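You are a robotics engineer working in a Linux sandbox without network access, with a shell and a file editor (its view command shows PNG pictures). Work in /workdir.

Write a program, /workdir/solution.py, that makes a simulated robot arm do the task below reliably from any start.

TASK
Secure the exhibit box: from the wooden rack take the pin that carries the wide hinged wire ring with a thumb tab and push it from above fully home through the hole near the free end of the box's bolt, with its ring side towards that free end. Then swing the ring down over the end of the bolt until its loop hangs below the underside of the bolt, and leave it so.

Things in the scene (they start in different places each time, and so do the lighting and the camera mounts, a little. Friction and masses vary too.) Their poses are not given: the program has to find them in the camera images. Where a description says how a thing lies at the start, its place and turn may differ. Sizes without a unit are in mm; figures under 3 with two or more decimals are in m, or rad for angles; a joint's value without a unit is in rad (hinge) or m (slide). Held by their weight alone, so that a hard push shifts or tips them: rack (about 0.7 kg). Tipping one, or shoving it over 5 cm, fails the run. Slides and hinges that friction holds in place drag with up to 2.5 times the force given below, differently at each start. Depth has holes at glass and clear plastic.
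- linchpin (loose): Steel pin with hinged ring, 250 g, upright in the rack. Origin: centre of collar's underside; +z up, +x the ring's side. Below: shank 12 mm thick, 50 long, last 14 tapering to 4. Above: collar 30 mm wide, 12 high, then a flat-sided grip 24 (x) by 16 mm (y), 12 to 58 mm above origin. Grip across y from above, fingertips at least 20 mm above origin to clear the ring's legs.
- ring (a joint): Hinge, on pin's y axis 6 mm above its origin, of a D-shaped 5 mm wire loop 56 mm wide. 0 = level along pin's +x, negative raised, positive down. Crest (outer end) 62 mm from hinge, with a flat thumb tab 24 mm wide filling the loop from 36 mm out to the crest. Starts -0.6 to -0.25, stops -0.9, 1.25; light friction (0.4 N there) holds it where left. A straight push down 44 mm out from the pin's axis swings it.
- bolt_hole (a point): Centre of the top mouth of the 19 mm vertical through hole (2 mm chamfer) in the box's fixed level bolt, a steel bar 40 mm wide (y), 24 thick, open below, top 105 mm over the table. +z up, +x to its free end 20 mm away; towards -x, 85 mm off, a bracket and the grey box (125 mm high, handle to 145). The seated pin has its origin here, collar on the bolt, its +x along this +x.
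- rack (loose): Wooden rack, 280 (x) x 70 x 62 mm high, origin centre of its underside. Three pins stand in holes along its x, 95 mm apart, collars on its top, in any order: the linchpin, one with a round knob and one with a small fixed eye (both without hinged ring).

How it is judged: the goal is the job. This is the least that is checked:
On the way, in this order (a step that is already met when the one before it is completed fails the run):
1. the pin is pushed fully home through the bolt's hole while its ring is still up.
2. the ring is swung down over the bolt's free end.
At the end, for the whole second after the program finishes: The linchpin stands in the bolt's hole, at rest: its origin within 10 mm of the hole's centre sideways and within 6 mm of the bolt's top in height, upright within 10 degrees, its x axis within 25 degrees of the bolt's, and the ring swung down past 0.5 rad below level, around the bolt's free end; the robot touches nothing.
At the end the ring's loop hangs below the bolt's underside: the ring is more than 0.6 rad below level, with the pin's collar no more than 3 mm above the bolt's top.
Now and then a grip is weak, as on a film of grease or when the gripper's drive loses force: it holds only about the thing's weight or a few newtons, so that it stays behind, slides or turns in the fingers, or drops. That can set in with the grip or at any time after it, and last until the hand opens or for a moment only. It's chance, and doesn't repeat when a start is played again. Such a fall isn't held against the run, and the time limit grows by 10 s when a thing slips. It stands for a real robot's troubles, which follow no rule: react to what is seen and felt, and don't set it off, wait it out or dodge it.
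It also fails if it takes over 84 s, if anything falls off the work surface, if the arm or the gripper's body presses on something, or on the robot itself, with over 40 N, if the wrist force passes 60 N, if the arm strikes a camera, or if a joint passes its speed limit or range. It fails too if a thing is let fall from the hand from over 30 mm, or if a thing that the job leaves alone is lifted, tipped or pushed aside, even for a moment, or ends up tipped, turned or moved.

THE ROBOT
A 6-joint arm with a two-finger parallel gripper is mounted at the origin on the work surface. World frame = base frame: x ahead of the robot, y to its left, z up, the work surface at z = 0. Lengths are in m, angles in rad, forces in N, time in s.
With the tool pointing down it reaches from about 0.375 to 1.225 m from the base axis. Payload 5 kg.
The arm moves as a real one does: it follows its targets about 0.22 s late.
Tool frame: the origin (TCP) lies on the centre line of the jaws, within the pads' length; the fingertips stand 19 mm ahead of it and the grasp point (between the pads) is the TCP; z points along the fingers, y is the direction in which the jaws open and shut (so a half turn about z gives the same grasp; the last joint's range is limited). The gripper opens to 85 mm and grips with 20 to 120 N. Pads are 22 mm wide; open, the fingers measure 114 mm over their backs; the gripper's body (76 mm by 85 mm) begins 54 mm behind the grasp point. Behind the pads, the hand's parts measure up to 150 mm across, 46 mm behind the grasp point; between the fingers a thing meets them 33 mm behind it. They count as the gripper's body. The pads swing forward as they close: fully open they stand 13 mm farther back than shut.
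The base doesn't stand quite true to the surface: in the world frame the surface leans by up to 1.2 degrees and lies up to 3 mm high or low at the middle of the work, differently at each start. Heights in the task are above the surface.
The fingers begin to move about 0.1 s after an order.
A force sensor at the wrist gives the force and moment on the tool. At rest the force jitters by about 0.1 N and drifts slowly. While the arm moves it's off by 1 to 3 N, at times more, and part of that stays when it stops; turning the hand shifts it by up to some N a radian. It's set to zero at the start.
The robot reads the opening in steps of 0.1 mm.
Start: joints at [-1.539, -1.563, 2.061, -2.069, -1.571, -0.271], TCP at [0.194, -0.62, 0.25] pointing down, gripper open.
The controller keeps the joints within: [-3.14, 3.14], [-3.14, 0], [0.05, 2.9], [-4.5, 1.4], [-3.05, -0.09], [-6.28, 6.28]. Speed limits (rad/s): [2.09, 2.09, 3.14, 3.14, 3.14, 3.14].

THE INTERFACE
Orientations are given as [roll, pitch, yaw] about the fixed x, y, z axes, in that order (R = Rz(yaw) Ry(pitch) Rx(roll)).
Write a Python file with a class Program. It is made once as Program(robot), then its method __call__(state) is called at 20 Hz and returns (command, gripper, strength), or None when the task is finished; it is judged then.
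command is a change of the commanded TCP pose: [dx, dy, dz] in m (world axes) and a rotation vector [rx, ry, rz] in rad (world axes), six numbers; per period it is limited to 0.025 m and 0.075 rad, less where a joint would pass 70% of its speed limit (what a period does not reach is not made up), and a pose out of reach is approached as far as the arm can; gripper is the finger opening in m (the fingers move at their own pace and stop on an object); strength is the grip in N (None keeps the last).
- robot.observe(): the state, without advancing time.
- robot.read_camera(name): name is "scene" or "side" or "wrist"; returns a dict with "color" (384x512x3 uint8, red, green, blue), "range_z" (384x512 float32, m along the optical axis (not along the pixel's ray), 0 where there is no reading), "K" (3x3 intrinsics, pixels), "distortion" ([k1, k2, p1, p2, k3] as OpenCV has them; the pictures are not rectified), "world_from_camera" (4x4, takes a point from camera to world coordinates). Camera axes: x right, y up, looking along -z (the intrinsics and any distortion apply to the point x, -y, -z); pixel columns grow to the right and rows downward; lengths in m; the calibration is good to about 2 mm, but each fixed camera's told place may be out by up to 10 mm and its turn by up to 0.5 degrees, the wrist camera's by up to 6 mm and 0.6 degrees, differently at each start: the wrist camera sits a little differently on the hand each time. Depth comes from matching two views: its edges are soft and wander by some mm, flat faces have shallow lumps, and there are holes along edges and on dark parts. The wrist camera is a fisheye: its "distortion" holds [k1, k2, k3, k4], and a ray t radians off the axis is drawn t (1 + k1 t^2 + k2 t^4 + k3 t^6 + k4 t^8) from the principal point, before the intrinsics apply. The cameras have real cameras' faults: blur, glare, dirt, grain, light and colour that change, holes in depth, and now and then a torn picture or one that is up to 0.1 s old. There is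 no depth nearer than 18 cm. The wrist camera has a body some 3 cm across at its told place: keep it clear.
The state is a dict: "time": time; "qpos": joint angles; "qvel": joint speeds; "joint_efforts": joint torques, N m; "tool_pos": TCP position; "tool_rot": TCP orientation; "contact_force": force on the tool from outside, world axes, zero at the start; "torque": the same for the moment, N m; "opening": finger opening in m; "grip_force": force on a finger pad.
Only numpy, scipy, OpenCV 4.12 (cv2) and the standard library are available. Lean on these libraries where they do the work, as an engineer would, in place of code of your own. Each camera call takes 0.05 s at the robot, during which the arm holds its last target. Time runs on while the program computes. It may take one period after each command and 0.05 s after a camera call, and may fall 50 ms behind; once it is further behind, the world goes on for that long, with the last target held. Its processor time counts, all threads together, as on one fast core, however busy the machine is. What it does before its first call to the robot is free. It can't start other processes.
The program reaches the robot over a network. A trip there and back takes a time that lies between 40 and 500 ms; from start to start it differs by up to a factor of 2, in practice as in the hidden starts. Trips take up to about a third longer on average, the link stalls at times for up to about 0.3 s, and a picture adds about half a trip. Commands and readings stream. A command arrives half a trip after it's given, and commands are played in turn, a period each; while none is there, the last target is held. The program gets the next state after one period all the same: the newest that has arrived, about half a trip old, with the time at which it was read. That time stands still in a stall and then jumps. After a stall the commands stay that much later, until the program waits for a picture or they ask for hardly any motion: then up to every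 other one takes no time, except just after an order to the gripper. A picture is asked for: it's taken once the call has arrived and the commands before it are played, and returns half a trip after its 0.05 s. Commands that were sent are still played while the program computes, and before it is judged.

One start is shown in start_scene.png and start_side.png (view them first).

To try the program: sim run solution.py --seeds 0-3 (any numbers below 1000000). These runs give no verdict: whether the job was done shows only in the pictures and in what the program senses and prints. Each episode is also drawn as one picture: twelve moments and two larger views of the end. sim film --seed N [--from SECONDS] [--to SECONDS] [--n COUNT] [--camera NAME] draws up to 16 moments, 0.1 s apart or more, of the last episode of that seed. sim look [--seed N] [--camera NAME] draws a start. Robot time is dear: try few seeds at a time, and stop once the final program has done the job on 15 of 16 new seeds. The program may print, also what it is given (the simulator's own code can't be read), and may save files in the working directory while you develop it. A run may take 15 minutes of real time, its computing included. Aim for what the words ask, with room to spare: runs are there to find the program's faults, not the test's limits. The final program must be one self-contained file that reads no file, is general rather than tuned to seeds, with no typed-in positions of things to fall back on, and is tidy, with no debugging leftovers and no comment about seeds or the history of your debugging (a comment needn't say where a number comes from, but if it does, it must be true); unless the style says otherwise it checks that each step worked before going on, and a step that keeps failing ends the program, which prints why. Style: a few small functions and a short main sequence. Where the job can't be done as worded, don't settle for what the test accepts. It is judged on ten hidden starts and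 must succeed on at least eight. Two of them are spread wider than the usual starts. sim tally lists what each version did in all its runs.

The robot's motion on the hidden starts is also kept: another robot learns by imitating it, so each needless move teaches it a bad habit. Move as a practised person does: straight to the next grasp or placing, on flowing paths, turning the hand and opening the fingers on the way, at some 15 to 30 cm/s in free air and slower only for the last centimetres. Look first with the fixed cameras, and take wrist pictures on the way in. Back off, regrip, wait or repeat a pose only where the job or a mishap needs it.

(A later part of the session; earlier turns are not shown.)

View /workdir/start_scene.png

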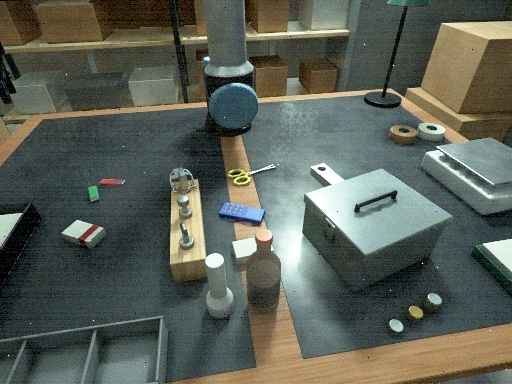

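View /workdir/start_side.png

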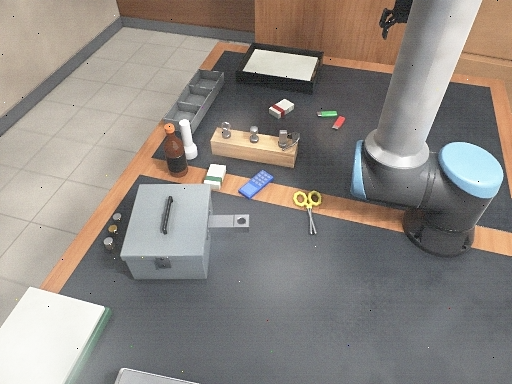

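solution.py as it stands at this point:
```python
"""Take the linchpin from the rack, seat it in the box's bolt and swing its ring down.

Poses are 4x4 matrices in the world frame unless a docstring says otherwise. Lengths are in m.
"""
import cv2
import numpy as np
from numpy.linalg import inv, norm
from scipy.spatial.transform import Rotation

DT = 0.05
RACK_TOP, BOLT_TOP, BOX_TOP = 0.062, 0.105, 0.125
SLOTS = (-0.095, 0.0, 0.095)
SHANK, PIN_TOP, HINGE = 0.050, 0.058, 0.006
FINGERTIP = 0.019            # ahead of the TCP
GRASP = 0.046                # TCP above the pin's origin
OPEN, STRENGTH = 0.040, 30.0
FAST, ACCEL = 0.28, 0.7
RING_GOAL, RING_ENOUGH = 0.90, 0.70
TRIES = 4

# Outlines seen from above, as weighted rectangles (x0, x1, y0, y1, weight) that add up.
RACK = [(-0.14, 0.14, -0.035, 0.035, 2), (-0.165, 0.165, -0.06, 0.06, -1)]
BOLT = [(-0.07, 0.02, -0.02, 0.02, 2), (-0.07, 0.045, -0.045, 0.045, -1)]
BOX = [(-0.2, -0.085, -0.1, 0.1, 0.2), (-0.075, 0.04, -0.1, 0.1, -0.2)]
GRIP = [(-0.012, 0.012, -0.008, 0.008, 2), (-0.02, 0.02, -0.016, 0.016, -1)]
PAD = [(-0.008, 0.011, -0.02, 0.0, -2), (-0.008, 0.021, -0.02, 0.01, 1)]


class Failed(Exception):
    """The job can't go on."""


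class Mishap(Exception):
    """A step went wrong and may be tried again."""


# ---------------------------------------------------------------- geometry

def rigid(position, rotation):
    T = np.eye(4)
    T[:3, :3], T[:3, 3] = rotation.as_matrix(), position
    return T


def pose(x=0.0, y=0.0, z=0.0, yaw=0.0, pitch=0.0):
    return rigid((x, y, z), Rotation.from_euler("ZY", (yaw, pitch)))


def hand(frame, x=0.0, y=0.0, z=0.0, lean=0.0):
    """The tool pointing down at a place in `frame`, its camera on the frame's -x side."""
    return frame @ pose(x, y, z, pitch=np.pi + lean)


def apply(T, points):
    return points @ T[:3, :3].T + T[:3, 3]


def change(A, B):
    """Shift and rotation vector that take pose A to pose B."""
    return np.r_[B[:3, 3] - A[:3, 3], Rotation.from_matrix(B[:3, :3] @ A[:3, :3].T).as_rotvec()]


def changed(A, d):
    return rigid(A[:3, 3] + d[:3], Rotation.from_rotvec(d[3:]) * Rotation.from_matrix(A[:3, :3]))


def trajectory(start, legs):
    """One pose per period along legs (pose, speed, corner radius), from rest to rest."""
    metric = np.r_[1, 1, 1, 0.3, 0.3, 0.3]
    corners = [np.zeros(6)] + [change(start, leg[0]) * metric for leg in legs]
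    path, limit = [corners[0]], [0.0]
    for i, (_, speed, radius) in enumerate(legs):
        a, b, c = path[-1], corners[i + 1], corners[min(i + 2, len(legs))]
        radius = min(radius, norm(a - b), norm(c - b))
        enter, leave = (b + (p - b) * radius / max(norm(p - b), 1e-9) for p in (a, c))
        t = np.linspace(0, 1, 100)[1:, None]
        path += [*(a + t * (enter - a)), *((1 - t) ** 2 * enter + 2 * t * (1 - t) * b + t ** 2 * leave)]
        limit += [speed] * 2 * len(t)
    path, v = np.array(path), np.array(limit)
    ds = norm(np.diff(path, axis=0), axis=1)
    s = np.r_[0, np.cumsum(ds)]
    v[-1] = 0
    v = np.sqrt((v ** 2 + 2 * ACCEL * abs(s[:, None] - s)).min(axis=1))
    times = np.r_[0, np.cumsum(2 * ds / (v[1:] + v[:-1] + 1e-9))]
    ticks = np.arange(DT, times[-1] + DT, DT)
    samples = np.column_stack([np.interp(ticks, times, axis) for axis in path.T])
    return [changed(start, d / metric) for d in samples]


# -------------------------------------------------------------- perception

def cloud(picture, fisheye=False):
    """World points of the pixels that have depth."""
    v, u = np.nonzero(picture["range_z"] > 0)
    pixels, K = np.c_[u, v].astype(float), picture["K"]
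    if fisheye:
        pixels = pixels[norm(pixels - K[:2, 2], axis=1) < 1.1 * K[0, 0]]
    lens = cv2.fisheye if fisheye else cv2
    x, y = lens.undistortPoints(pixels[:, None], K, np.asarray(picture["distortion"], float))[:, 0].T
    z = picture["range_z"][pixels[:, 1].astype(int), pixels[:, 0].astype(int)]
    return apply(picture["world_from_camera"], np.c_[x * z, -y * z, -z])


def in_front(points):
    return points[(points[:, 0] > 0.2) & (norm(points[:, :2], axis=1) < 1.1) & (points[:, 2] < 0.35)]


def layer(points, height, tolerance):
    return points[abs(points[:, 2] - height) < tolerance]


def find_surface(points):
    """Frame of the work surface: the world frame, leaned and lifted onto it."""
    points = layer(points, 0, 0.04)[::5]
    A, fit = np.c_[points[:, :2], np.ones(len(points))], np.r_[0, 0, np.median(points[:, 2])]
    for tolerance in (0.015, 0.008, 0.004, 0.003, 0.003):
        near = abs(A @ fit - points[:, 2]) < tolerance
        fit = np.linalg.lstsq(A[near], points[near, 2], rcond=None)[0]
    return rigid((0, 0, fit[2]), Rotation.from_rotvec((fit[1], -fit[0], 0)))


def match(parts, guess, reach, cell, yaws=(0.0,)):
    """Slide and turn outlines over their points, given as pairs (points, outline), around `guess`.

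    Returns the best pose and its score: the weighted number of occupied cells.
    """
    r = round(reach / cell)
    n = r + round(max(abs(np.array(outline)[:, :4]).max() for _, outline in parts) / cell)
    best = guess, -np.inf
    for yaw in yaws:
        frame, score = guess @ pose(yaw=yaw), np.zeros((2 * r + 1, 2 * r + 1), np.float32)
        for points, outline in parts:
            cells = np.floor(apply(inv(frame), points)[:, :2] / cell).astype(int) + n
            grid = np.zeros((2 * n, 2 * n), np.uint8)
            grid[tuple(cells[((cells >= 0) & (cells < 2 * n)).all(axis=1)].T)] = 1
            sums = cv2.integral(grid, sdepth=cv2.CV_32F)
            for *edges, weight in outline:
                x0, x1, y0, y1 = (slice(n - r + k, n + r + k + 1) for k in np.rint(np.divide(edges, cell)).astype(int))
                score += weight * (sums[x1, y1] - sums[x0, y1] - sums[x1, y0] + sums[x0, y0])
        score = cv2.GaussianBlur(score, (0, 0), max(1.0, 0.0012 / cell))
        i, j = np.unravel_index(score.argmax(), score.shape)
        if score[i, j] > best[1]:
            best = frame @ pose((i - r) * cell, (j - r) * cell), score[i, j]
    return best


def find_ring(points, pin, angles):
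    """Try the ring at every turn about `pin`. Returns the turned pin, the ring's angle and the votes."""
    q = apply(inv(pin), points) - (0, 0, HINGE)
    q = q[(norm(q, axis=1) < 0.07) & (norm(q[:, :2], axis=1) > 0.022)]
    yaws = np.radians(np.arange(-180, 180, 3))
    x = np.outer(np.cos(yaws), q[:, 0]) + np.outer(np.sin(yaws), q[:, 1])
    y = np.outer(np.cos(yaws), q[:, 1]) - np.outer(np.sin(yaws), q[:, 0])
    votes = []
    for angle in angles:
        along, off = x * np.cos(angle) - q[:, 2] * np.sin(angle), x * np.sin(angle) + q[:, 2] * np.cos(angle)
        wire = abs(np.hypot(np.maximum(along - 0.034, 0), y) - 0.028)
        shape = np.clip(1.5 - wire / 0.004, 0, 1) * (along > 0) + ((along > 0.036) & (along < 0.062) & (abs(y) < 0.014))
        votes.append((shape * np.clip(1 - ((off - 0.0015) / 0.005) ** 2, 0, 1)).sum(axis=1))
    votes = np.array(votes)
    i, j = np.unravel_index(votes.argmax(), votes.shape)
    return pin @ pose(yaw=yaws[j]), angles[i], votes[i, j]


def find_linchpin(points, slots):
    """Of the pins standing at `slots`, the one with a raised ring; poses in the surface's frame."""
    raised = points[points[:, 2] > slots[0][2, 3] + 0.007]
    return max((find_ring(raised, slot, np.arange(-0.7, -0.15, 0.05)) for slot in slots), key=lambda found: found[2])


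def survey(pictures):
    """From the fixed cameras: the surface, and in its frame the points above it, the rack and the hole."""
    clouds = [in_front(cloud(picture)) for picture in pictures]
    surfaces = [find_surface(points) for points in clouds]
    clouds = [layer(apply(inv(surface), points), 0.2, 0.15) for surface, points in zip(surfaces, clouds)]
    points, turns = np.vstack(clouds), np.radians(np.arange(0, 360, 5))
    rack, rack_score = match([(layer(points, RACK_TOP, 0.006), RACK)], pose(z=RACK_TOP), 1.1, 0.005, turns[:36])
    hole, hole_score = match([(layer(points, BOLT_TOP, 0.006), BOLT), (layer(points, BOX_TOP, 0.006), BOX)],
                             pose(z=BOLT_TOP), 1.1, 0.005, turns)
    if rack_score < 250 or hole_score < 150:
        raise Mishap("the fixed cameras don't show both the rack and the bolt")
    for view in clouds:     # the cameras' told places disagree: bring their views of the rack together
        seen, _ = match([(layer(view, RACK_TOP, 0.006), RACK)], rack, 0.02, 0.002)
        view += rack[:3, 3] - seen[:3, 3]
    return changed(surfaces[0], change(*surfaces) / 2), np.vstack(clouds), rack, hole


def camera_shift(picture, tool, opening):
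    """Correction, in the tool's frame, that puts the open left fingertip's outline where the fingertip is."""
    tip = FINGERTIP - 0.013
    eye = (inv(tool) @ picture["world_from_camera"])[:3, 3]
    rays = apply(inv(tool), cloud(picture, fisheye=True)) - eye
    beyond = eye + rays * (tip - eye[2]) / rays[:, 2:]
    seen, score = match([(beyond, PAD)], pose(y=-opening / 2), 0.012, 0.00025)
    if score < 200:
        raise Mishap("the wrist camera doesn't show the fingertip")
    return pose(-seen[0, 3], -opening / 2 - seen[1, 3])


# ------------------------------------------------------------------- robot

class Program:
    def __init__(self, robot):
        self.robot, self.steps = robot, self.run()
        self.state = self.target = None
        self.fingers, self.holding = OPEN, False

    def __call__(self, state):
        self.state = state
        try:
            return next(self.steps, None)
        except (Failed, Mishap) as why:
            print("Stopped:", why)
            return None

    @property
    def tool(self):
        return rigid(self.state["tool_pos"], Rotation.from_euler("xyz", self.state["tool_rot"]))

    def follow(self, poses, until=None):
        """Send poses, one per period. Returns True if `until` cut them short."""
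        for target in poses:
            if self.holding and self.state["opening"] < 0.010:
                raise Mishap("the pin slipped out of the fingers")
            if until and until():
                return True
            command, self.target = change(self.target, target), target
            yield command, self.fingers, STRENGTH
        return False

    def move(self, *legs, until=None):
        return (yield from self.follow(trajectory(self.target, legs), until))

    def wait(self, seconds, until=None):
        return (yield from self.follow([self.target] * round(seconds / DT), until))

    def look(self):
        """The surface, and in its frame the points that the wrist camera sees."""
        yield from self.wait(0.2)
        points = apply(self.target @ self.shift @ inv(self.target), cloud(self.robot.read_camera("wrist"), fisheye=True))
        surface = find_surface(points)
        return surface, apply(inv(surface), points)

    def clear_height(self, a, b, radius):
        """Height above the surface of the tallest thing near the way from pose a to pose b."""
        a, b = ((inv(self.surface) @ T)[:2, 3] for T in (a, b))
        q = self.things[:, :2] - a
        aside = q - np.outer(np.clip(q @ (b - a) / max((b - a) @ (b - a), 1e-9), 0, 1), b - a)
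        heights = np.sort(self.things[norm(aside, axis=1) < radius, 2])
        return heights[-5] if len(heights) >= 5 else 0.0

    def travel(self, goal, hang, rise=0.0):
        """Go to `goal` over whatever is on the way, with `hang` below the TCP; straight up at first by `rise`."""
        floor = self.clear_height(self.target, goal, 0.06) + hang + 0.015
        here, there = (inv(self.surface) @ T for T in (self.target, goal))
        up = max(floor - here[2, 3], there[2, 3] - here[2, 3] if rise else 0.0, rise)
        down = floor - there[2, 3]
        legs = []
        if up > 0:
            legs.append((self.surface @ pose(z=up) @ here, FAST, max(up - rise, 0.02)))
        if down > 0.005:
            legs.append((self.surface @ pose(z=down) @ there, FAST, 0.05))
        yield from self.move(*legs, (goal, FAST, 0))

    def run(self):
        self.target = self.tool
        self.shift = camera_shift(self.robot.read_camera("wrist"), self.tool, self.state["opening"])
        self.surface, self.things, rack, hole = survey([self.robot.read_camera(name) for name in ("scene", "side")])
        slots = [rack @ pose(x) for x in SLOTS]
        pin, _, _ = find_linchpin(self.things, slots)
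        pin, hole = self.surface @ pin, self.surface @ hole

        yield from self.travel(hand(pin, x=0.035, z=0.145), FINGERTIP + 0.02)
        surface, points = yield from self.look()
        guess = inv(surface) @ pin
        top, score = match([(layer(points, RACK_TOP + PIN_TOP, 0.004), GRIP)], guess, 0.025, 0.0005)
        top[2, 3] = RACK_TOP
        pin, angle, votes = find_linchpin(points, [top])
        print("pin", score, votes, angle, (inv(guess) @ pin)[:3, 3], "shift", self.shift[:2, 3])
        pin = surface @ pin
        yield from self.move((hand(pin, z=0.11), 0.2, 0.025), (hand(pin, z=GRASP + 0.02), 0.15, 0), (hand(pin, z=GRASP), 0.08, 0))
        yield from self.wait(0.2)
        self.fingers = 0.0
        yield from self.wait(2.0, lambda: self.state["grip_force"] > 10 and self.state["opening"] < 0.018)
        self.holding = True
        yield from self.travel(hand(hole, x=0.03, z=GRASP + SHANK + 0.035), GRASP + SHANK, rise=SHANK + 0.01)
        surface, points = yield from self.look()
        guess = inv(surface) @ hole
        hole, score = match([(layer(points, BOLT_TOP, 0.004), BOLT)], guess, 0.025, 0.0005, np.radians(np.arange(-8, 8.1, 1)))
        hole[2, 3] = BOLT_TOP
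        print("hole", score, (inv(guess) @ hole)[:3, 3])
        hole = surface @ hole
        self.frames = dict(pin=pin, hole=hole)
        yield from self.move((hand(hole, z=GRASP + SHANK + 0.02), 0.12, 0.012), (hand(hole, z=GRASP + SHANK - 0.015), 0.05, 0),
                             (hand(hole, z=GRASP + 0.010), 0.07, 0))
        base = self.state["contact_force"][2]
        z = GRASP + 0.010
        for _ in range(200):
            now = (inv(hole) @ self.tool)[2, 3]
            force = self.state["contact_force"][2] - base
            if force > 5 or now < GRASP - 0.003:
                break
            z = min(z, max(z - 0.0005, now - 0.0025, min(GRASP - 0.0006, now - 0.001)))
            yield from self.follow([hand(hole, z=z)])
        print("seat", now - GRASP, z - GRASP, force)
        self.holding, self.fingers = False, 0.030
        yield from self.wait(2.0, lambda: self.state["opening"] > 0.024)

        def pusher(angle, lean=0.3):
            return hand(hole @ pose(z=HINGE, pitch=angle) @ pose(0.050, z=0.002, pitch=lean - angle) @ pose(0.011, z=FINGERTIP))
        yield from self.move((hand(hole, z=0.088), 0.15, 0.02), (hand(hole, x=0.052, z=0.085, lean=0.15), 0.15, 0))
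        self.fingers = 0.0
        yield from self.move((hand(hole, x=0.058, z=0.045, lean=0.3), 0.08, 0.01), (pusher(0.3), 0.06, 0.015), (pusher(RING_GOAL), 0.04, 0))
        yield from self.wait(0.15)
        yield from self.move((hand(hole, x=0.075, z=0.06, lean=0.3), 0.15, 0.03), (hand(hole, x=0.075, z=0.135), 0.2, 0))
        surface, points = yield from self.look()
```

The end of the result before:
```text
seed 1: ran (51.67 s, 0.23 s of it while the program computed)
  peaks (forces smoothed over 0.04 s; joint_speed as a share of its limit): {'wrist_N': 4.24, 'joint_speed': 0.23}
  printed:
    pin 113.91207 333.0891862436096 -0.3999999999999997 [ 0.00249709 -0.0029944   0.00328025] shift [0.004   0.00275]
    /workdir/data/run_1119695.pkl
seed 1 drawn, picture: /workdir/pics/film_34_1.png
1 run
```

```bash
cd /workdir; cat > dev/ih.py <<'E'
import sys,pickle,glob;sys.path.insert(0,'.');from solution import *
np.set_printoptions(precision=0,suppress=True,linewidth=200)
def pts(d,k):
    n,i,c,T=d['pics'][k];P=apply(d['attrs']['shift']@inv(T),cloud(c,True))
    return P[(abs(P[:,0])<.04)&(abs(P[:,1])<.035)&(P[:,2]<.125)]*1e3,c,T
d=pickle.load(open('data/run_1119695.pkl','rb'));ims=[]
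for k in range(4,13):
    q,c,T=pts(d,k);print(len(q),len(q) and np.percentile(q[:,2],[10,50,90,100]),len(q) and q[np.argsort(q[:,2])[-3:]].tolist().__repr__()[:0],len(q) and q[np.argsort(q[:,2])[-3:]].ravel(),len(q) and q[:,0].max())
    z=c['range_z'];h=cv2.applyColorMap(np.clip((z-.17)/.08*255,0,255).astype(np.uint8),cv2.COLORMAP_TURBO);h[z==0]=255
    ims.append(np.hstack([cv2.resize(im[180:240,225:290],None,fx=4,fy=4,interpolation=cv2.INTER_NEAREST) for im in(c['color'][...,::-1],h)]))
cv2.imwrite('dev/a.png',np.vstack([np.hstack(ims[i:i+3]) for i in(0,3,6)]))
for f in glob.glob('data/run_*'):
    d=pickle.load(open(f,'rb'))
    if len(d['pics'])==6:
        q,c,T=pts(d,4);print(f,len(q),q[np.argsort(q[:,2])[-3:]].ravel(),np.sort(q[:,2]))
E
python3 dev/ih.py
```

View /workdir/dev/a.png

```text
5 [78. 81. 88. 90.]  [ 5. -3. 81.  4.  0. 84.  2.  2. 90.] 5.138718505585227
15 [49. 57. 87. 91.]  [ 3.  3. 86.  4. -3. 88.  3.  0. 91.] 12.702432653108108
104 [ 47.  49.  58. 101.]  [  6.  -3.  84.   5.  -1.  85.   2.   0. 101.] 13.655804154953156
154 [ 48.  51.  57. 104.]  [  4.  -3.  94.   1.   4.  98.   1.  -1. 104.] 14.207019217642003
208 [ 52.  55.  60. 102.]  [  5.  -1.  99.   4.  -3. 100.   3.   0. 102.] 13.779750955614901
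226 [ 57.  61.  66. 114.]  [ -7.  32.  85.   3.   2. 108.   2.  -3. 114.] 13.76569666466021
16 [47. 51. 63. 67.]  [  4.  -6.  61.   3.  -3.  64. -13.  35.  67.] 8.775605776906392
16 [ 76.  80.  89. 109.]  [ 11.   0.  87.  10.   2.  91.   7.  -1. 109.] 14.173944388825799
115 [51. 54. 62. 83.]  [-14.  22.  77.   0.   3.  80. -16.  33.  83.] 7.726628764359034
data/run_1109222.pkl 212 [ 27.  -1. 125.  33.  19. 125.  34.  19. 125.] [ 74.  74.  76.  77.  78.  80.  81.  86.  88.  92. 119. 120. 120. 120. 120. 120. 120. 120. 120. 121. 121. 121. 121. 121. 121. 121. 121. 121. 121. 121. 121. 121. 121. 121. 121. 121. 121. 121. 121.
 121. 121. 121. 121. 121. 121. 121. 121. 121. 121. 121. 121. 121. 121. 121. 121. 121. 121. 121. 121. 121. 121. 121. 121. 121. 121. 121. 121. 121. 121. 121. 121. 122. 122. 122. 122. 122. 122. 122.
 122. 122. 122. 122. 122. 122. 122. 122. 122. 122. 122. 122. 122. 122. 122. 122. 122. 122. 122. 122. 122. 122. 122. 122. 122. 122. 122. 122. 122. 122. 122. 122. 122. 122. 122. 122. 122. 122. 122.
 122. 122. 122. 122. 122. 122. 122. 122. 122. 122. 122. 122. 122. 122. 122. 122. 122. 122. 122. 122. 122. 122. 122. 122. 122. 122. 123. 123. 123. 123. 123. 123. 123. 123. 123. 123. 123. 123. 123.
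 123. 123. 123. 123. 123. 123. 123. 123. 123. 123. 123. 123. 123. 123. 123. 123. 123. 123. 123. 123. 123. 123. 123. 123. 123. 123. 123. 123. 123. 123. 123. 123. 123. 123. 123. 123. 123. 124. 124.
 124. 124. 124. 124. 124. 124. 124. 124. 124. 124. 124. 124. 124. 124. 125. 125. 125.]
data/run_1092408.pkl 5 [  6.   1.  80.   7.   3.  83.   1.   1. 100.] [ 51.  77.  80.  83. 100.]
data/run_1117030.pkl 5 [ 0.  6. 87.  1.  4. 89. -1. -4. 94.] [78. 84. 87. 89. 94.]
data/run_1121620.pkl 9 [ 4.  5. 82.  6.  2. 83.  6. -0. 84.] [51. 54. 75. 76. 77. 78. 82. 83. 84.]
data/run_1118399.pkl 136 [ 19.  13. 125.  23. -11. 125.  19.  -3. 125.] [ 87.  88.  88. 121. 122. 122. 123. 123. 123. 123. 123. 123. 123. 123. 123. 123. 123. 123. 123. 123. 123. 123. 123. 123. 123. 123. 123. 123. 123. 123. 123. 123. 123. 124. 124. 124. 124. 124. 124.
 124. 124. 124. 124. 124. 124. 124. 124. 124. 124. 124. 124. 124. 124. 124. 124. 124. 124. 124. 124. 124. 124. 124. 124. 124. 124. 124. 124. 124. 124. 124. 124. 124. 124. 124. 124. 124. 124. 124.
 124. 124. 124. 124. 124. 124. 124. 124. 124. 124. 124. 124. 124. 124. 124. 124. 124. 124. 124. 124. 124. 124. 125. 125. 125. 125. 125. 125. 125. 125. 125. 125. 125. 125. 125. 125. 125. 125. 125.
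 125. 125. 125. 125. 125. 125. 125. 125. 125. 125. 125. 125. 125. 125. 125. 125. 125. 125. 125.]
data/run_1118694.pkl 8 [ -1.   3.  93.  -2.   7.  98.  -3.   5. 101.] [ 77.  78.  80.  82.  91.  93.  98. 101.]
data/run_1103871.pkl 3 [  1.  20.  55.   5.   3.  79.  -3.   5. 106.] [ 55.  79. 106.]
data/run_1106332.pkl 10 [ 3.  2. 91.  2.  1. 93.  1. -1. 95.] [48. 49. 49. 50. 57. 78. 80. 91. 93. 95.]
data/run_1133335.pkl 34 [ 19.  14. 125.  30.  19. 125.  12.  14. 125.] [ 60.  76.  77.  80.  83.  87.  91. 123. 123. 123. 123. 124. 124. 124. 124. 124. 124. 124. 124. 125. 125. 125. 125. 125. 125. 125. 125. 125. 125. 125. 125. 125. 125. 125.]
data/run_1118619.pkl 4 [  4.   5.  85.   3.   6.  89.  -3.   8. 102.] [ 84.  85.  89. 102.]
data/run_1135674.pkl 9 [  4.   4.  82.   3.   2.  86.  -6.   5. 120.] [ 47.  48.  56.  60.  78.  80.  82.  86. 120.]
data/run_1104840.pkl 161 [ 18. -10. 125.  31.  15. 125.  33.  15. 125.] [ 77.  77.  80.  81.  81.  82.  83.  85.  85.  87.  92. 122. 122. 122. 122. 122. 122. 122. 123. 123. 123. 123. 123. 123. 123. 123. 123. 123. 123. 123. 123. 123. 123. 123. 123. 123. 123. 123. 123.
 123. 123. 123. 123. 123. 123. 123. 123. 123. 123. 123. 123. 123. 123. 123. 123. 123. 123. 123. 123. 124. 124. 124. 124. 124. 124. 124. 124. 124. 124. 124. 124. 124. 124. 124. 124. 124. 124. 124.
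 124. 124. 124. 124. 124. 124. 124. 124. 124. 124. 124. 124. 124. 124. 124. 124. 124. 124. 124. 124. 124. 124. 124. 124. 124. 124. 124. 124. 124. 124. 124. 124. 124. 124. 124. 124. 124. 124. 124.
 124. 124. 124. 124. 124. 124. 124. 124. 124. 124. 124. 125. 125. 125. 125. 125. 125. 125. 125. 125. 125. 125. 125. 125. 125. 125. 125. 125. 125. 125. 125. 125. 125. 125. 125. 125. 125. 125. 125.
 125. 125. 125. 125. 125.]
data/run_1144052.pkl 4 [  5.  -1.  83. -10.  20.  86.   4.   1.  86.] [80. 83. 86. 86.]
```

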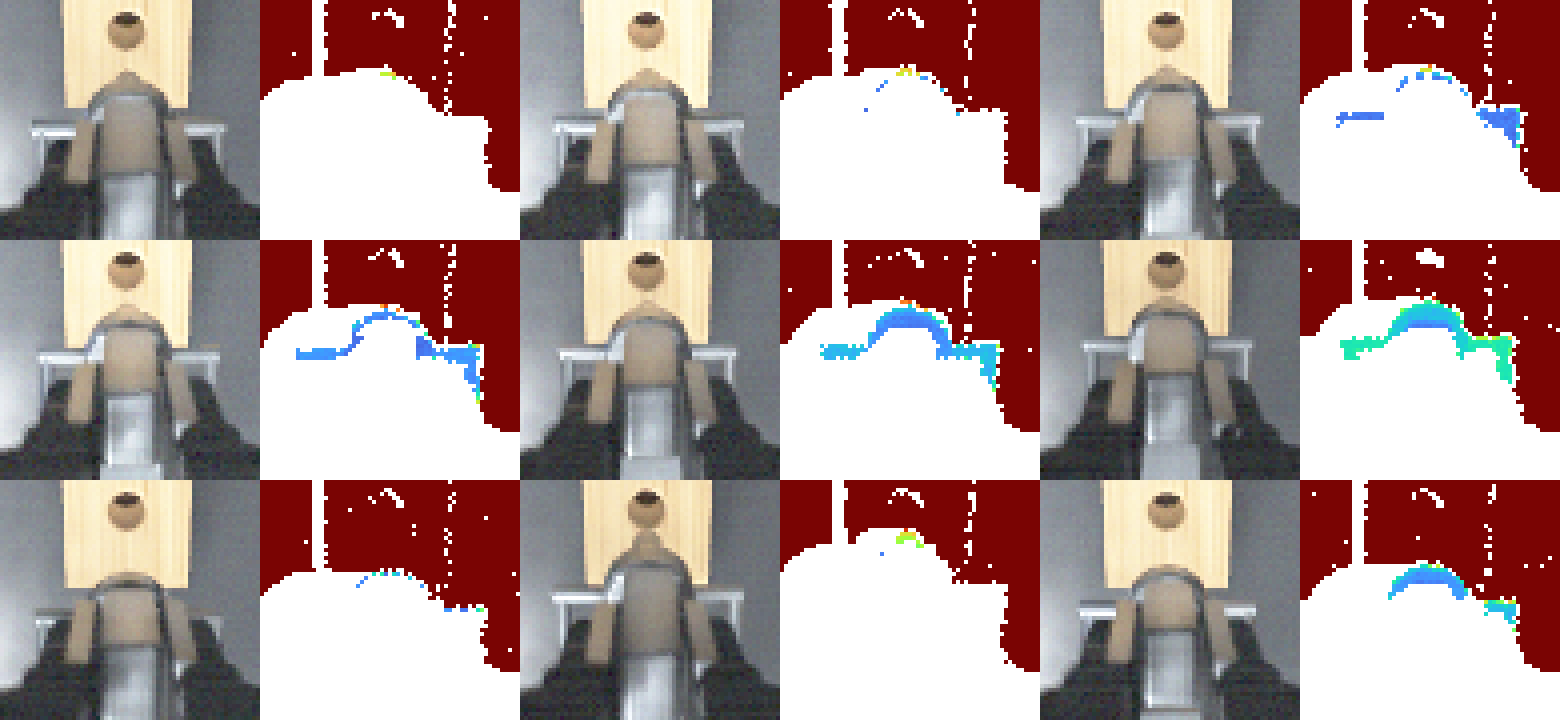

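```bash
cd /workdir; python3 - <<'E'
s=open('solution.py').read()
head=s[:s.index('def find_ring')]
head=head.replace('''GRASP = 0.046                # TCP above the pin's origin
OPEN, STRENGTH = 0.040, 30.0
FAST, ACCEL = 0.28, 0.7
RING_GOAL, RING_ENOUGH = 0.90, 0.70
TRIES = 4
''','''GRASP = 0.048                # TCP above the pin's origin
OPEN, STRENGTH = 0.036, 30.0
FAST, ACCEL = 0.28, 0.7
CREEP = 0.0045               # slow enough for the stiff arm to stop at a contact that is felt late
TOUCH = 4.5                  # N
RING_GOAL, RING_ENOUGH = 0.90, 0.70
TRIES = 3
''').replace('''    return points[(points[:, 0] > 0.2) & (norm(points[:, :2], axis=1) < 1.1) & (points[:, 2] < 0.35)]
''','''    """The points within the arm's reach ahead of it, clear of its base."""
    distance = norm(points[:, :2], axis=1)
    return points[(points[:, 0] > 0.2) & (distance > 0.28) & (distance < 1.1)]
''')
body='''def find_ring(points, pin, angles):
    """Try the ring at every turn about `pin`. Returns the turned pin, the ring's angle and the votes."""
    q = apply(inv(pin), points)
    q = q[(abs(q[:, 2]) > 0.006) & (norm(q, axis=1) < 0.075) & (norm(q[:, :2], axis=1) > 0.022)]
    yaws = np.radians(np.arange(-180, 180, 3))
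    x = np.outer(np.cos(yaws), q[:, 0]) + np.outer(np.sin(yaws), q[:, 1])
    y = np.outer(np.cos(yaws), q[:, 1]) - np.outer(np.sin(yaws), q[:, 0])
    z = q[:, 2] - HINGE
    votes = []
    for angle in angles:
        along, off = x * np.cos(angle) - z * np.sin(angle), x * np.sin(angle) + z * np.cos(angle)
        off_wire = abs(np.hypot(np.maximum(along - 0.034, 0), y) - 0.028)
        wire = np.clip(1.5 - off_wire / 0.004, 0, 1) * (along > 0)
        tab = (along > 0.036) & (along < 0.062) & (abs(y) < 0.014)
        votes.append(((wire + tab) * np.clip(1 - ((off - 0.0015) / 0.005) ** 2, 0, 1)).sum(axis=1))
    i, j = np.unravel_index(np.argmax(votes), np.shape(votes))
    return pin @ pose(yaw=yaws[j]), angles[i], votes[i][j]


def survey(pictures, tool):
    """From the fixed cameras: the surface, the things' points in its frame, the hole, and the
    rack's pins, the likeliest linchpin first."""
    clouds = [in_front(cloud(picture)) for picture in pictures]
    clouds = [points[norm(points[:, :2] - tool[:2, 3], axis=1) > 0.12] for points in clouds]
    surfaces = [find_surface(points) for points in clouds]
    clouds = [layer(apply(inv(surface), points), 0.2, 0.15) for surface, points in zip(surfaces, clouds)]
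    points, turns = np.vstack(clouds), np.radians(np.arange(0, 360, 5))
    rack, rack_score = match([(layer(points, RACK_TOP, 0.006), RACK)], pose(0.6, z=RACK_TOP), 0.6, 0.005, turns[:36])
    hole, hole_score = match([(layer(points, BOLT_TOP, 0.006), BOLT), (layer(points, BOX_TOP, 0.006), BOX)],
                             pose(0.6, z=BOLT_TOP), 0.6, 0.005, turns)
    if rack_score < 250 or hole_score < 170:
        raise Mishap("the fixed cameras don't show both the rack and the bolt")
    for view in clouds:     # the cameras' told places disagree: bring their views of the rack together
        seen, _ = match([(layer(view, RACK_TOP, 0.006), RACK)], rack, 0.02, 0.002)
        view += rack[:3, 3] - seen[:3, 3]
    points, surface = np.vstack(clouds), changed(surfaces[0], change(*surfaces) / 2)
    rings = [find_ring(points, rack @ pose(x), np.arange(-0.7, -0.15, 0.05)) for x in SLOTS]
    return surface, points, surface @ hole, [surface @ pin for pin, _, _ in sorted(rings, key=lambda ring: -ring[2])]


def camera_shift(picture, tool, opening):
    """Correction, in the tool's frame, that puts the wide open fingertip's outline where the fingertip is."""
    eye = (inv(tool) @ picture["world_from_camera"])[:3, 3]
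    rays = apply(inv(tool), cloud(picture, fisheye=True)) - eye
    around = eye + rays * (FINGERTIP - 0.013 - eye[2]) / rays[:, 2:]
    seen, score = match([(around, PAD)], pose(y=-opening / 2), 0.012, 0.00025)
    if score < 250:
        raise Mishap("the wrist camera doesn't show the fingertip")
    return pose(-seen[0, 3], -opening / 2 - seen[1, 3])


def find_top(points, guess, outline, turns=(0.0,)):
    """Fit a level face that lies at about `guess`. Returns its pose and the score."""
    q = apply(inv(guess), points)
    near = layer(q[norm(q[:, :2], axis=1) < 0.035], 0.005, 0.025)
    if len(near) < 50:
        return guess, 0
    face = layer(q, np.sort(near[:, 2])[-40], 0.004)
    top, score = match([(face, outline)], pose(z=np.median(face[:, 2])), 0.03, 0.0005, turns)
    return guess @ top, score


def find_hole(points, guess):
    hole, score = find_top(points, guess, BOLT, np.radians(np.arange(-9, 10)))
    if score < 600:
        raise Mishap("the wrist camera doesn't show the bolt")
    return hole


def find_pin(points, guess):
    """The linchpin standing at about `guess`, and its ring's angle (None if that can't be made out)."""
    top, score = find_top(points, guess @ pose(z=PIN_TOP), GRIP)
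    if score < 65:
        raise Mishap("the linchpin doesn't stand where it was looked for")
    pin, angle, votes = find_ring(points, top @ pose(z=-PIN_TOP), np.arange(-0.9, 1.26, 0.05))
    return (pin, angle) if votes > (200 if angle < 0 else 80) else (top @ pose(z=-PIN_TOP), None)


def find_slip(points):
    """How far the held pin has slid down, and its tip swung towards the camera; points in the tool's frame.

    Held as it was taken, its head is too near to have depth and hides most of the shank.
    """
    x, y, z = points[(abs(points[:, 0]) < 0.04) & (abs(points[:, 1]) < 0.035)].T
    head = z[(abs(y) > 0.008) & (z < GRASP + 0.035)]
    slide = np.median(head) + 0.007 - GRASP if len(head) > 30 else 0.0
    shank = x[(abs(y) < 0.008) & (abs(z - GRASP - slide - 0.035) < 0.013)]
    swing = np.percentile(shank, 80) - 0.005 if len(shank) > 6 else 0.0
    return slide, swing if swing > 0.002 else 0.0


def is_home(pin, hole):
    offset = inv(hole) @ pin
    return norm(offset[:2, 3]) < 0.007 and offset[2, 3] < 0.002 and offset[0, 0] > np.cos(0.3)


def ring_push(pin, angle):
    """The shut hand on the ring at `angle`: a raised ring's crest lies under the middle of the fingertips,
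    a lowered ring's tab under their inner edge. Leaning out keeps the hand's body clear of the pin."""
    lean = np.interp(angle, (-0.6, 0.3), (0.0, 0.3))
    radius, to_middle = (0.061, 0.0) if angle < lean else (0.050, 0.011)
    contact = pin @ pose(z=HINGE, pitch=angle) @ pose(radius, z=0.002, pitch=lean - angle)
    return hand(contact, x=to_middle, z=FINGERTIP)


# ------------------------------------------------------------------- robot

class Program:
    def __init__(self, robot):
        self.robot, self.steps = robot, self.run()
        self.state = self.target = self.shift = None
        self.surface = self.things = self.hole = None
        self.places = []        # where the linchpin may be standing, likeliest first
        self.fingers, self.holding = OPEN, False

    def __call__(self, state):
        self.state = state
        try:
            return next(self.steps, None)
        except Failed as why:
            print("Stopped:", why)
            return None

    @property
    def tool(self):
        return rigid(self.state["tool_pos"], Rotation.from_euler("xyz", self.state["tool_rot"]))

    def follow(self, poses, until=None):
        """Send poses, one per period. Returns True if `until` cut them short."""
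        for target in poses:
            if self.holding and self.state["opening"] < 0.012:
                raise Mishap("the pin slipped out of the fingers")
            if until and until():
                return True
            command, self.target = change(self.target, target), target
            yield command, self.fingers, STRENGTH
        return False

    def move(self, *legs, until=None):
        return (yield from self.follow(trajectory(self.target, legs), until))

    def wait(self, seconds, until=None):
        return (yield from self.follow([self.target] * round(seconds / DT), until))

    def pressing(self, limit):
        """A test for the upward force on the hand having grown by `limit` from now."""
        zero = self.state["contact_force"][2]
        return lambda: self.state["contact_force"][2] > zero + limit

    def travel(self, goal, hang, rise=0.0):
        """Go to `goal` over whatever is on the way, with `hang` below the TCP; straight up at first by `rise`."""
        here, there = (inv(self.surface) @ T for T in (self.target, goal))
        q, way = self.things[:, :2] - here[:2, 3], there[:2, 3] - here[:2, 3]
        aside = q - np.outer(np.clip(q @ way / max(way @ way, 1e-9), 0, 1), way)
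        heights = np.sort(np.r_[np.zeros(5), self.things[norm(aside, axis=1) < 0.06, 2]])
        safe = heights[-5] + hang + 0.022
        up = max(safe - here[2, 3], there[2, 3] - here[2, 3] if rise else 0.0, rise)
        legs = []
        if up > 0:
            legs.append((self.surface @ pose(z=up) @ here, FAST, max(up - rise, 0.02)))
        if safe > there[2, 3] + 0.005:
            legs.append((self.surface @ pose(z=safe - there[2, 3]) @ there, FAST, 0.05))
        yield from self.move(*legs, (goal, FAST, 0))

    def look(self, find, guess):
        """Let the arm come to rest and apply `find` to what the wrist camera sees around `guess`."""
        yield from self.wait(0.3)
        yield from self.wait(1.0, lambda: norm(change(self.tool, self.target)[:3]) < 0.012)
        for last in (False, True):
            points = cloud(self.robot.read_camera("wrist"), fisheye=True)
            points = apply(self.target @ self.shift @ inv(self.target), points)
            level = np.block([[find_surface(points)[:3, :3] @ self.surface[:3, :3].T @ guess[:3, :3], guess[:3, 3:]],
                              [guess[3]]])
            try:
                return find(points, level), points
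            except Mishap:
                if last:
                    raise
            yield from self.wait(0.1)

    def get_bearings(self):
        self.target = self.tool
        for _ in range(TRIES):
            try:
                pictures = [self.robot.read_camera(name) for name in ("scene", "side", "wrist")]
                self.shift = camera_shift(pictures.pop(), self.tool, self.state["opening"])
                self.surface, self.things, self.hole, self.places = survey(pictures, self.tool)
                return
            except Mishap as why:
                print("Looking again:", why)
        raise Failed("the scene can't be made out")

    def inspect(self):
        """Go over the linchpin and measure it. Returns its pose and its ring's angle."""
        while self.places:
            yield from self.travel(hand(self.places[0], x=0.035, z=0.145), FINGERTIP)
            try:
                (pin, ring), _ = yield from self.look(find_pin, self.places[0])
                if ring is not None or is_home(pin, self.hole):
                    return pin, ring
            except Mishap as why:
                print("Looking on:", why)
            self.places.pop(0)
        raise Failed("the linchpin stands neither in the rack nor in the bolt")

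    def pick(self, pin):
        self.fingers, self.places = OPEN, [pin]
        yield from self.move((hand(pin, z=0.11), 0.2, 0.025), (hand(pin, z=GRASP + 0.02), 0.15, 0),
                             (hand(pin, z=GRASP), 0.08, 0))
        yield from self.wait(0.2)
        self.fingers = 0.0
        yield from self.wait(1.8, lambda: self.state["grip_force"] > 0.7 * STRENGTH)
        if self.state["grip_force"] < 0.7 * STRENGTH or abs(self.state["opening"] - 0.016) > 0.003:
            raise Mishap("no firm grip on the pin")
        self.holding = True

    def insert(self):
        """Carry the pin to the bolt and push it home."""
        yield from self.travel(hand(self.hole, x=0.03, z=GRASP + SHANK + 0.038), GRASP + SHANK, rise=SHANK + 0.012)
        for _ in range(TRIES):
            self.hole, points = yield from self.look(find_hole, self.hole)
            view, touched = self.target, self.pressing(TOUCH)
            slide, swing = find_slip(apply(inv(view), points))
            seat = self.hole @ pose(swing, z=GRASP + slide)
            self.places = [self.hole]
            yield from self.move((hand(seat, z=SHANK + 0.02), 0.12, 0.012),
                                 (hand(seat, z=SHANK + 0.004), 0.06, 0),
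                                 (hand(seat, z=SHANK - 0.012), CREEP if slide or swing else 0.05, 0),
                                 (hand(seat, x=-swing / 2, z=0.007), 0.06, 0),
                                 (hand(seat, x=-swing / 2), CREEP, 0),
                                 (hand(seat, x=-swing / 2, z=-0.004), CREEP / 3, 0), until=touched)
            felt, height = touched(), (inv(seat) @ self.tool)[2, 3]
            if height < 0.025:
                yield from self.follow([self.tool])
                if not felt or abs(height) > 0.0015 or slide:
                    raise Mishap("the pin didn't come to a stop where it should")
                return
            yield from self.move((hand(seat, z=SHANK + 0.02), 0.15, 0.01), (view, 0.15, 0))
        raise Failed("the pin doesn't go into the hole")

    def let_go(self):
        self.holding, self.fingers = False, OPEN
        if not (yield from self.wait(2.0, lambda: self.state["opening"] > 0.020)):
            raise Failed("the fingers don't open")

    def swing_ring(self, pin):
        """Shut the fingers on the way over the ring, and take it round its hinge."""
        clear = max((inv(pin) @ self.target)[2, 3], 0.082)
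        rise = [(hand(pin, z=clear), 0.15, 0.02)] if clear < 0.1 else []
        arc = [(ring_push(pin, angle), 0.07 if angle < 0.5 else 0.05, 0.008)
               for angle in (-0.7, -0.35, 0.0, 0.3, 0.6, RING_GOAL)]
        poses = trajectory(self.target, rise + [(hand(pin, x=0.042, z=0.082), 0.15, 0.01)] + arc)
        past_pin = next(i for i, T in enumerate(poses) if (inv(pin) @ T)[0, 3] > 0.03)
        blocked = self.pressing(12.0)
        yield from self.follow(poses[:past_pin])
        self.fingers = 0.0
        yield from self.follow(poses[past_pin:] + poses[-1:] * 3, blocked)
        self.places = [pin]

    def run(self):
        yield from self.get_bearings()
        for _ in range(2 * TRIES):
            pin, ring = yield from self.inspect()
            if is_home(pin, self.hole) and ring is not None and ring > RING_ENOUGH:
                print(f"Done: the pin is home and its ring hangs {ring:.2f} rad below level.")
                return
            try:
                if not is_home(pin, self.hole):
                    yield from self.pick(pin)
                    yield from self.insert()
                    yield from self.let_go()
                    pin = self.hole
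                yield from self.swing_ring(pin)
            except Mishap as why:
                print("Looking again:", why)
                yield from self.let_go()
        raise Failed("the pin is still not home with its ring down")
'''
open('solution.py','w').write(head+body)
E
cat > dev/off.py <<'E'
import sys,pickle,glob,time;sys.path.insert(0,'.');from solution import *
import solution
m=solution.match
def mm(*a,**k):
    r=m(*a,**k);print('%.0f'%r[1],end=' ');return r
solution.match=mm
fr=solution.find_ring
def ff(*a):
    r=fr(*a);print('v%.0f'%r[2],end=' ');return r
solution.find_ring=ff
np.set_printoptions(precision=1,suppress=True)
for f in sorted(glob.glob('data/run_*')):
    d=pickle.load(open(f,'rb'));A=d['attrs'];pics=d['pics']
    if len(pics)!=6 or 'frames' not in A: continue
    st=d['log'][0][0];T=rigid(st['tool_pos'],Rotation.from_euler('xyz',st['tool_rot']))
    t=time.process_time();W,things,hole,places=survey([pics[1][2],pics[2][2]],T);print('t%.2f'%(time.process_time()-t),'top',np.sort(things[things[:,1]<-.4,2])[-5:-4]*1e3,end=' | ')
    P=[apply(T@A['shift']@inv(T),cloud(c,True)) for n,i,c,T in pics[3:]]
    t=time.process_time();pin,a=find_pin(P[0],places[0]);print(change(A['frames']['pin'],pin)[:3]*1e3,'t%.2f'%(time.process_time()-t),end=' | ')
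    for g in places[1:]:
        try:find_pin(P[0],g)
        except Mishap:pass
    h=find_hole(P[1],hole);print('|',change(A['frames']['hole'],h)[:3]*1e3,np.array(find_slip(apply(inv(pics[4][3]),P[1])))*1e3,end=' | ')
    pin,a=find_pin(P[2],h);print((inv(h)@pin)[:3,3]*1e3,a and round(a,2),is_home(pin,h))
E
python3 dev/off.py
```

```text
567 280 1736 831 v91 v4 v3 t0.73 top [60.7] | 100 v311 [-0.3 -0.2  2. ] t0.04 | 60 51 877 | [ 0.4  0.6 -1. ] [0. 0.] | 143 v133 [-1.5  0.5 -0.9] 0.8 True
537 273 1384 668 v9 v5 v64 t0.68 top [60.1] | 115 v320 [ 0.3  0.1 -1. ] t0.04 | 93 v369 915 | [ 0.2  0.7 -0.6] [0. 0.] | 138 v137 [-0.   1.  -0.4] 0.85 True
519 272 1125 717 v4 v70 v60 t0.68 top [58.8] | 123 v389 [-0.3  0.4 -1.1] t0.04 | 62 966 | [ 0.1  0.  -0.8] [0. 0.] | 139 v149 [-2.   1.5 -0.4] 0.75 True
540 277 1541 946 v86 v4 v5 t0.68 top [58.7] | 115 v335 [-0.1 -0.2 -1.1] t0.04 | 94 v337 894 | [ 0.2 -0.5 -0.4] [0. 0.] | 134 v146 [-1.5 -0.5 -0.8] 0.75 True
532 269 1829 679 v3 v4 v91 t0.68 top [60.3] | 122 v318 [0.1 0.1 1.8] t0.04 | 98 v216 952 | [-0.2  0.1 -0.7] [0. 0.] | 133 v121 [-1.   0.5 -0.4] 0.8 True
529 273 1872 616 v5 v144 v104 t0.70 top [58.5] | 115 v327 [-0.1 -0.1 -0.5] t0.04 | 61 845 | [ 0.3 -0.2 -0.5] [0. 0.] | 140 v118 [ 2.  -1.5 -0.3] 0.95 True
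499 263 1541 725 v3 v117 v65 t0.70 top [61.4] | 125 v327 [0.6 0.  1.5] t0.04 | 95 v118 948 | [-0.  -0.  -0.5] [0. 0.] | 142 v131 [-0.5 -0.5 -0.5] 0.85 True
569 277 1606 696 v3 v3 v77 t0.69 top [60.1] | 118 v312 [ 0.1 -0.3  2.8] t0.04 | 68 v6 927 | [ 0.2  0.2 -0.7] [0. 0.] | 143 v152 [-2.5  1.5 -0.3] 0.8 True
574 276 1329 711 v3 v5 v80 t0.71 top [59.9] | 116 v333 [-0.1  0.2 -0.6] t0.04 | 30 901 | [ 0.   0.2 -0.6] [0. 0.] | 137 v140 [-0.5  0.5 -0.1] 0.85 True
516 275 1588 601 v4 v114 v82 t0.71 top [59.] | 122 v334 [-0.   0.4  0.8] t0.04 | 101 v259 910 | [ 0.1  0.1 -1.2] [0. 0.] | 133 v150 [-2.   0.5 -0.6] 0.75 True
520 276 1115 648 v135 v67 v4 t0.73 top [71.] | 122 v341 [-0.3 -0.3 -1.1] t0.04 | 907 | [ 0.3 -0.3 -0.8] [0. 0.] | 140 v127 [-0.5  0.  -0.2] 0.85 True
541 281 933 797 v84 v52 v6 t0.71 top [60.4] | 118 v342 [ 0.2 -0.5 -1.5] t0.04 | 79 v183 925 | [ 0.  -0.1 -0.8] [0. 0.] | 134 v131 [-0.5  0.5 -0.6] 0.85 True
530 275 1504 785 v7 v6 v105 t0.74 top [60.6] | 109 v276 [ 0.1 -0.3  2.6] t0.04 | 28 25 924 | [ 0.   0.2 -0.5] [0. 0.] | 143 v139 [-1.   1.5 -0.4] 0.8 True
```

```bash
cd /workdir; python3 - <<'E'
s=open('solution.py').read()
def rep(a,b):
    global s
    assert s.count(a)==1,a
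    s=s.replace(a,b)
rep('''    face = layer(q, np.sort(near[:, 2])[-40], 0.004)
    top, score = match([(face, outline)], pose(z=np.median(face[:, 2])), 0.03, 0.0005, turns)
''','''    height = np.median(layer(near, np.sort(near[:, 2])[-40], 0.004)[:, 2])
    top, score = match([(layer(q, height, 0.004), outline)], pose(z=height), 0.03, 0.0005, turns)
''')
rep('''    if score < 65:
        raise Mishap("the linchpin doesn't stand where it was looked for")
    pin, angle, votes = find_ring(points, top @ pose(z=-PIN_TOP), np.arange(-0.9, 1.26, 0.05))
    return (pin, angle) if votes > (200 if angle < 0 else 80) else (top @ pose(z=-PIN_TOP), None)
''','''    pin = top @ pose(z=-PIN_TOP)
    q = apply(inv(pin), points)
    support = q[abs(norm(q[:, :2], axis=1) - 0.019) < 0.003, 2]
    if score < 65 or len(support) == 0 or np.median(support) > 0.0035:
        raise Mishap("the linchpin doesn't stand where it was looked for")
    turned, angle, votes = find_ring(points, pin, np.arange(-0.9, 1.26, 0.05))
    return (turned, angle) if votes > (180 if angle < 0 else 70) else (pin, None)
''')
rep('''            level = np.block([[find_surface(points)[:3, :3] @ self.surface[:3, :3].T @ guess[:3, :3], guess[:3, 3:]],
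                              [guess[3]]])
''','')
rep('find(points, level)','find(points, guess)')
rep('''yield from self.follow([self.tool])
                if not felt or abs(height) > 0.0015 or slide:''','''yield from self.move((self.tool, FAST, 0))
                if not felt or abs(height) > 0.002:''')
open('solution.py','w').write(s)
E
python3 dev/off.py
cat > dev/v7.py <<'E'
import sys,pickle,glob,time;sys.path.insert(0,'.');from solution import *
for f in sorted(glob.glob('data/run_*'))+sorted(glob.glob('data/cap*')):
    d=pickle.load(open(f,'rb'))
    if 'cap' in f: pp=[d['scene'][1],d['side'][1]]
    else: pp=[c for n,i,c,T in d['pics'] if n!='wrist'][:2]
    W,P,hole,places=survey(pp,pose(.194,-.62));o=[]
    for p in places:
        p=inv(W)@p;q=apply(inv(p),P);r=norm(q[:,:2],axis=1)
        o.append((round(find_ring(P,p,np.arange(-0.7, -0.15, 0.05))[2]),int(((r<.02)&(q[:,2]>.053)&(q[:,2]<.065)).sum()),int(((r<.025)&(q[:,2]>.02)&(q[:,2]<.065)).sum())))
    print(o)
E
python3 dev/v7.py
```

```text
567 280 1736 831 v91 v4 v3 t0.76 top [60.7] | 101 v357 [-0.3 -0.2 -1.4] t0.04 | 60 51 882 | [-0.   0.2 -0.9] [0. 0.] | 144 v136 [-2.  0. -1.] 0.8 True
537 273 1384 668 v9 v5 v64 t0.73 top [60.1] | 114 v316 [-0.2  0.1 -1. ] t0.04 | 95 920 | [ 0.2  0.7 -0.6] [0. 0.] | 138 v137 [-0.   1.  -0.4] 0.85 True
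519 272 1125 717 v4 v70 v60 t0.69 top [58.8] | 123 v386 [-0.3  0.4 -0.9] t0.05 | 63 972 | [-0.4 -0.  -0.8] [0. 0.] | 140 v141 [-2.   1.5 -0.3] 0.8 True
540 277 1541 946 v86 v4 v5 t0.70 top [58.7] | 117 v334 [-0.1 -0.2 -1.1] t0.04 | 94 898 | [ 0.2 -0.5 -0.8] [0. 0.] | 134 v146 [-1.5 -0.5 -0.4] 0.75 True
532 269 1829 679 v3 v4 v91 t0.73 top [60.3] | 122 v351 [ 0.1  0.2 -0.8] t0.04 | 97 959 | [-0.2  0.1 -0.7] [0. 0.] | 133 v121 [-1.   0.5 -0.4] 0.8 True
529 273 1872 616 v5 v144 v104 t0.77 top [58.5] | 115 v333 [-0.1 -0.1 -0.8] t0.04 | 59 854 | [ 0.3 -0.2 -0.7] [0. 0.] | 141 v118 [ 2.  -1.5 -0.1] 0.95 True
499 263 1541 725 v3 v117 v65 t0.71 top [61.4] | 125 v363 [ 0.5  0.  -1.5] t0.04 | 96 957 | [-0.2 -0.9 -0.9] [0. 0.] | 142 v132 [-0.5 -1.5 -0.1] 0.85 True
569 277 1606 696 v3 v3 v77 t0.70 top [60.1] | 118 v353 [ 0.1 -0.2 -0.7] t0.04 | 68 v4 931 | [ 0.3 -0.6 -0.7] [0. 0.] | 141 v152 [-2.5  0.5 -0.3] 0.8 True
574 276 1329 711 v3 v5 v80 t0.67 top [59.9] | 117 v339 [ 0.4  0.  -0.8] t0.04 | 30 911 | [ 0.   0.2 -0.6] [0. 0.] | 138 v140 [-0.5  0.5 -0.1] 0.85 True
516 275 1588 601 v4 v114 v82 t0.70 top [59.] | 123 v355 [-0.2 -0.  -1.8] t0.04 | 96 910 | [ 0.1  0.1 -1.3] [0. 0.] | 133 v150 [-2.   0.5 -0.5] 0.75 True
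520 276 1115 648 v135 v67 v4 t0.77 top [71.] | 122 v341 [-0.3 -0.3 -1.1] t0.04 | 923 | [-0.2 -0.3 -0.8] [0. 0.] | 139 v127 [-1.   0.  -0.3] 0.85 True
541 281 933 797 v84 v52 v6 t0.72 top [60.4] | 119 v340 [-0.3 -0.5 -1.5] t0.04 | 79 931 | [ 0.  -0.1 -1.3] [0. 0.] | 134 v131 [-0.5  0.5 -0.2] 0.85 True
530 275 1504 785 v7 v6 v105 t0.71 top [60.6] | 110 v330 [ 0.1 -0.3 -0.8] t0.04 | 28 28 932 | [ 0.   0.2 -0.7] [0. 0.] | 144 v139 [-1.   1.5 -0.3] 0.8 True
[(91, 34, 208), (4, 18, 155), (3, 3, 233)]
[(114, 55, 205), (68, 12, 91), (4, 9, 227)]
[(64, 28, 168), (9, 14, 117), (5, 2, 144)]
[(70, 35, 188), (60, 0, 101), (4, 13, 87)]
[(86, 33, 205), (5, 13, 107), (4, 3, 174)]
[(91, 37, 209), (4, 3, 180), (3, 23, 169)]
[(144, 72, 267), (104, 0, 153), (5, 37, 171)]
[(117, 52, 239), (65, 13, 114), (3, 8, 230)]
[(77, 35, 188), (3, 4, 182), (3, 20, 136)]
[(80, 34, 191), (5, 15, 100), (3, 8, 173)]
[(77, 49, 190), (6, 2, 249), (3, 23, 129)]
[(114, 47, 237), (82, 11, 66), (3, 1, 189)]
[(135, 50, 234), (67, 14, 90), (4, 1, 115)]
[(84, 41, 189), (51, 0, 129), (6, 8, 75)]
[(105, 46, 227), (7, 4, 226), (6, 12, 93)]
[(112, 46, 232), (82, 11, 59), (3, 2, 190)]
[(86, 45, 190), (7, 22, 141), (4, 2, 259)]
[(66, 34, 168), (8, 13, 109), (6, 3, 192)]
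[(90, 41, 214), (10, 12, 108), (5, 2, 168)]
[(82, 21, 153), (58, 4, 75), (3, 1, 120)]
[(75, 38, 192), (5, 0, 170), (5, 20, 158)]
[(93, 40, 210), (7, 18, 132), (4, 1, 236)]
[(93, 46, 231), (8, 32, 148), (7, 5, 182)]
```

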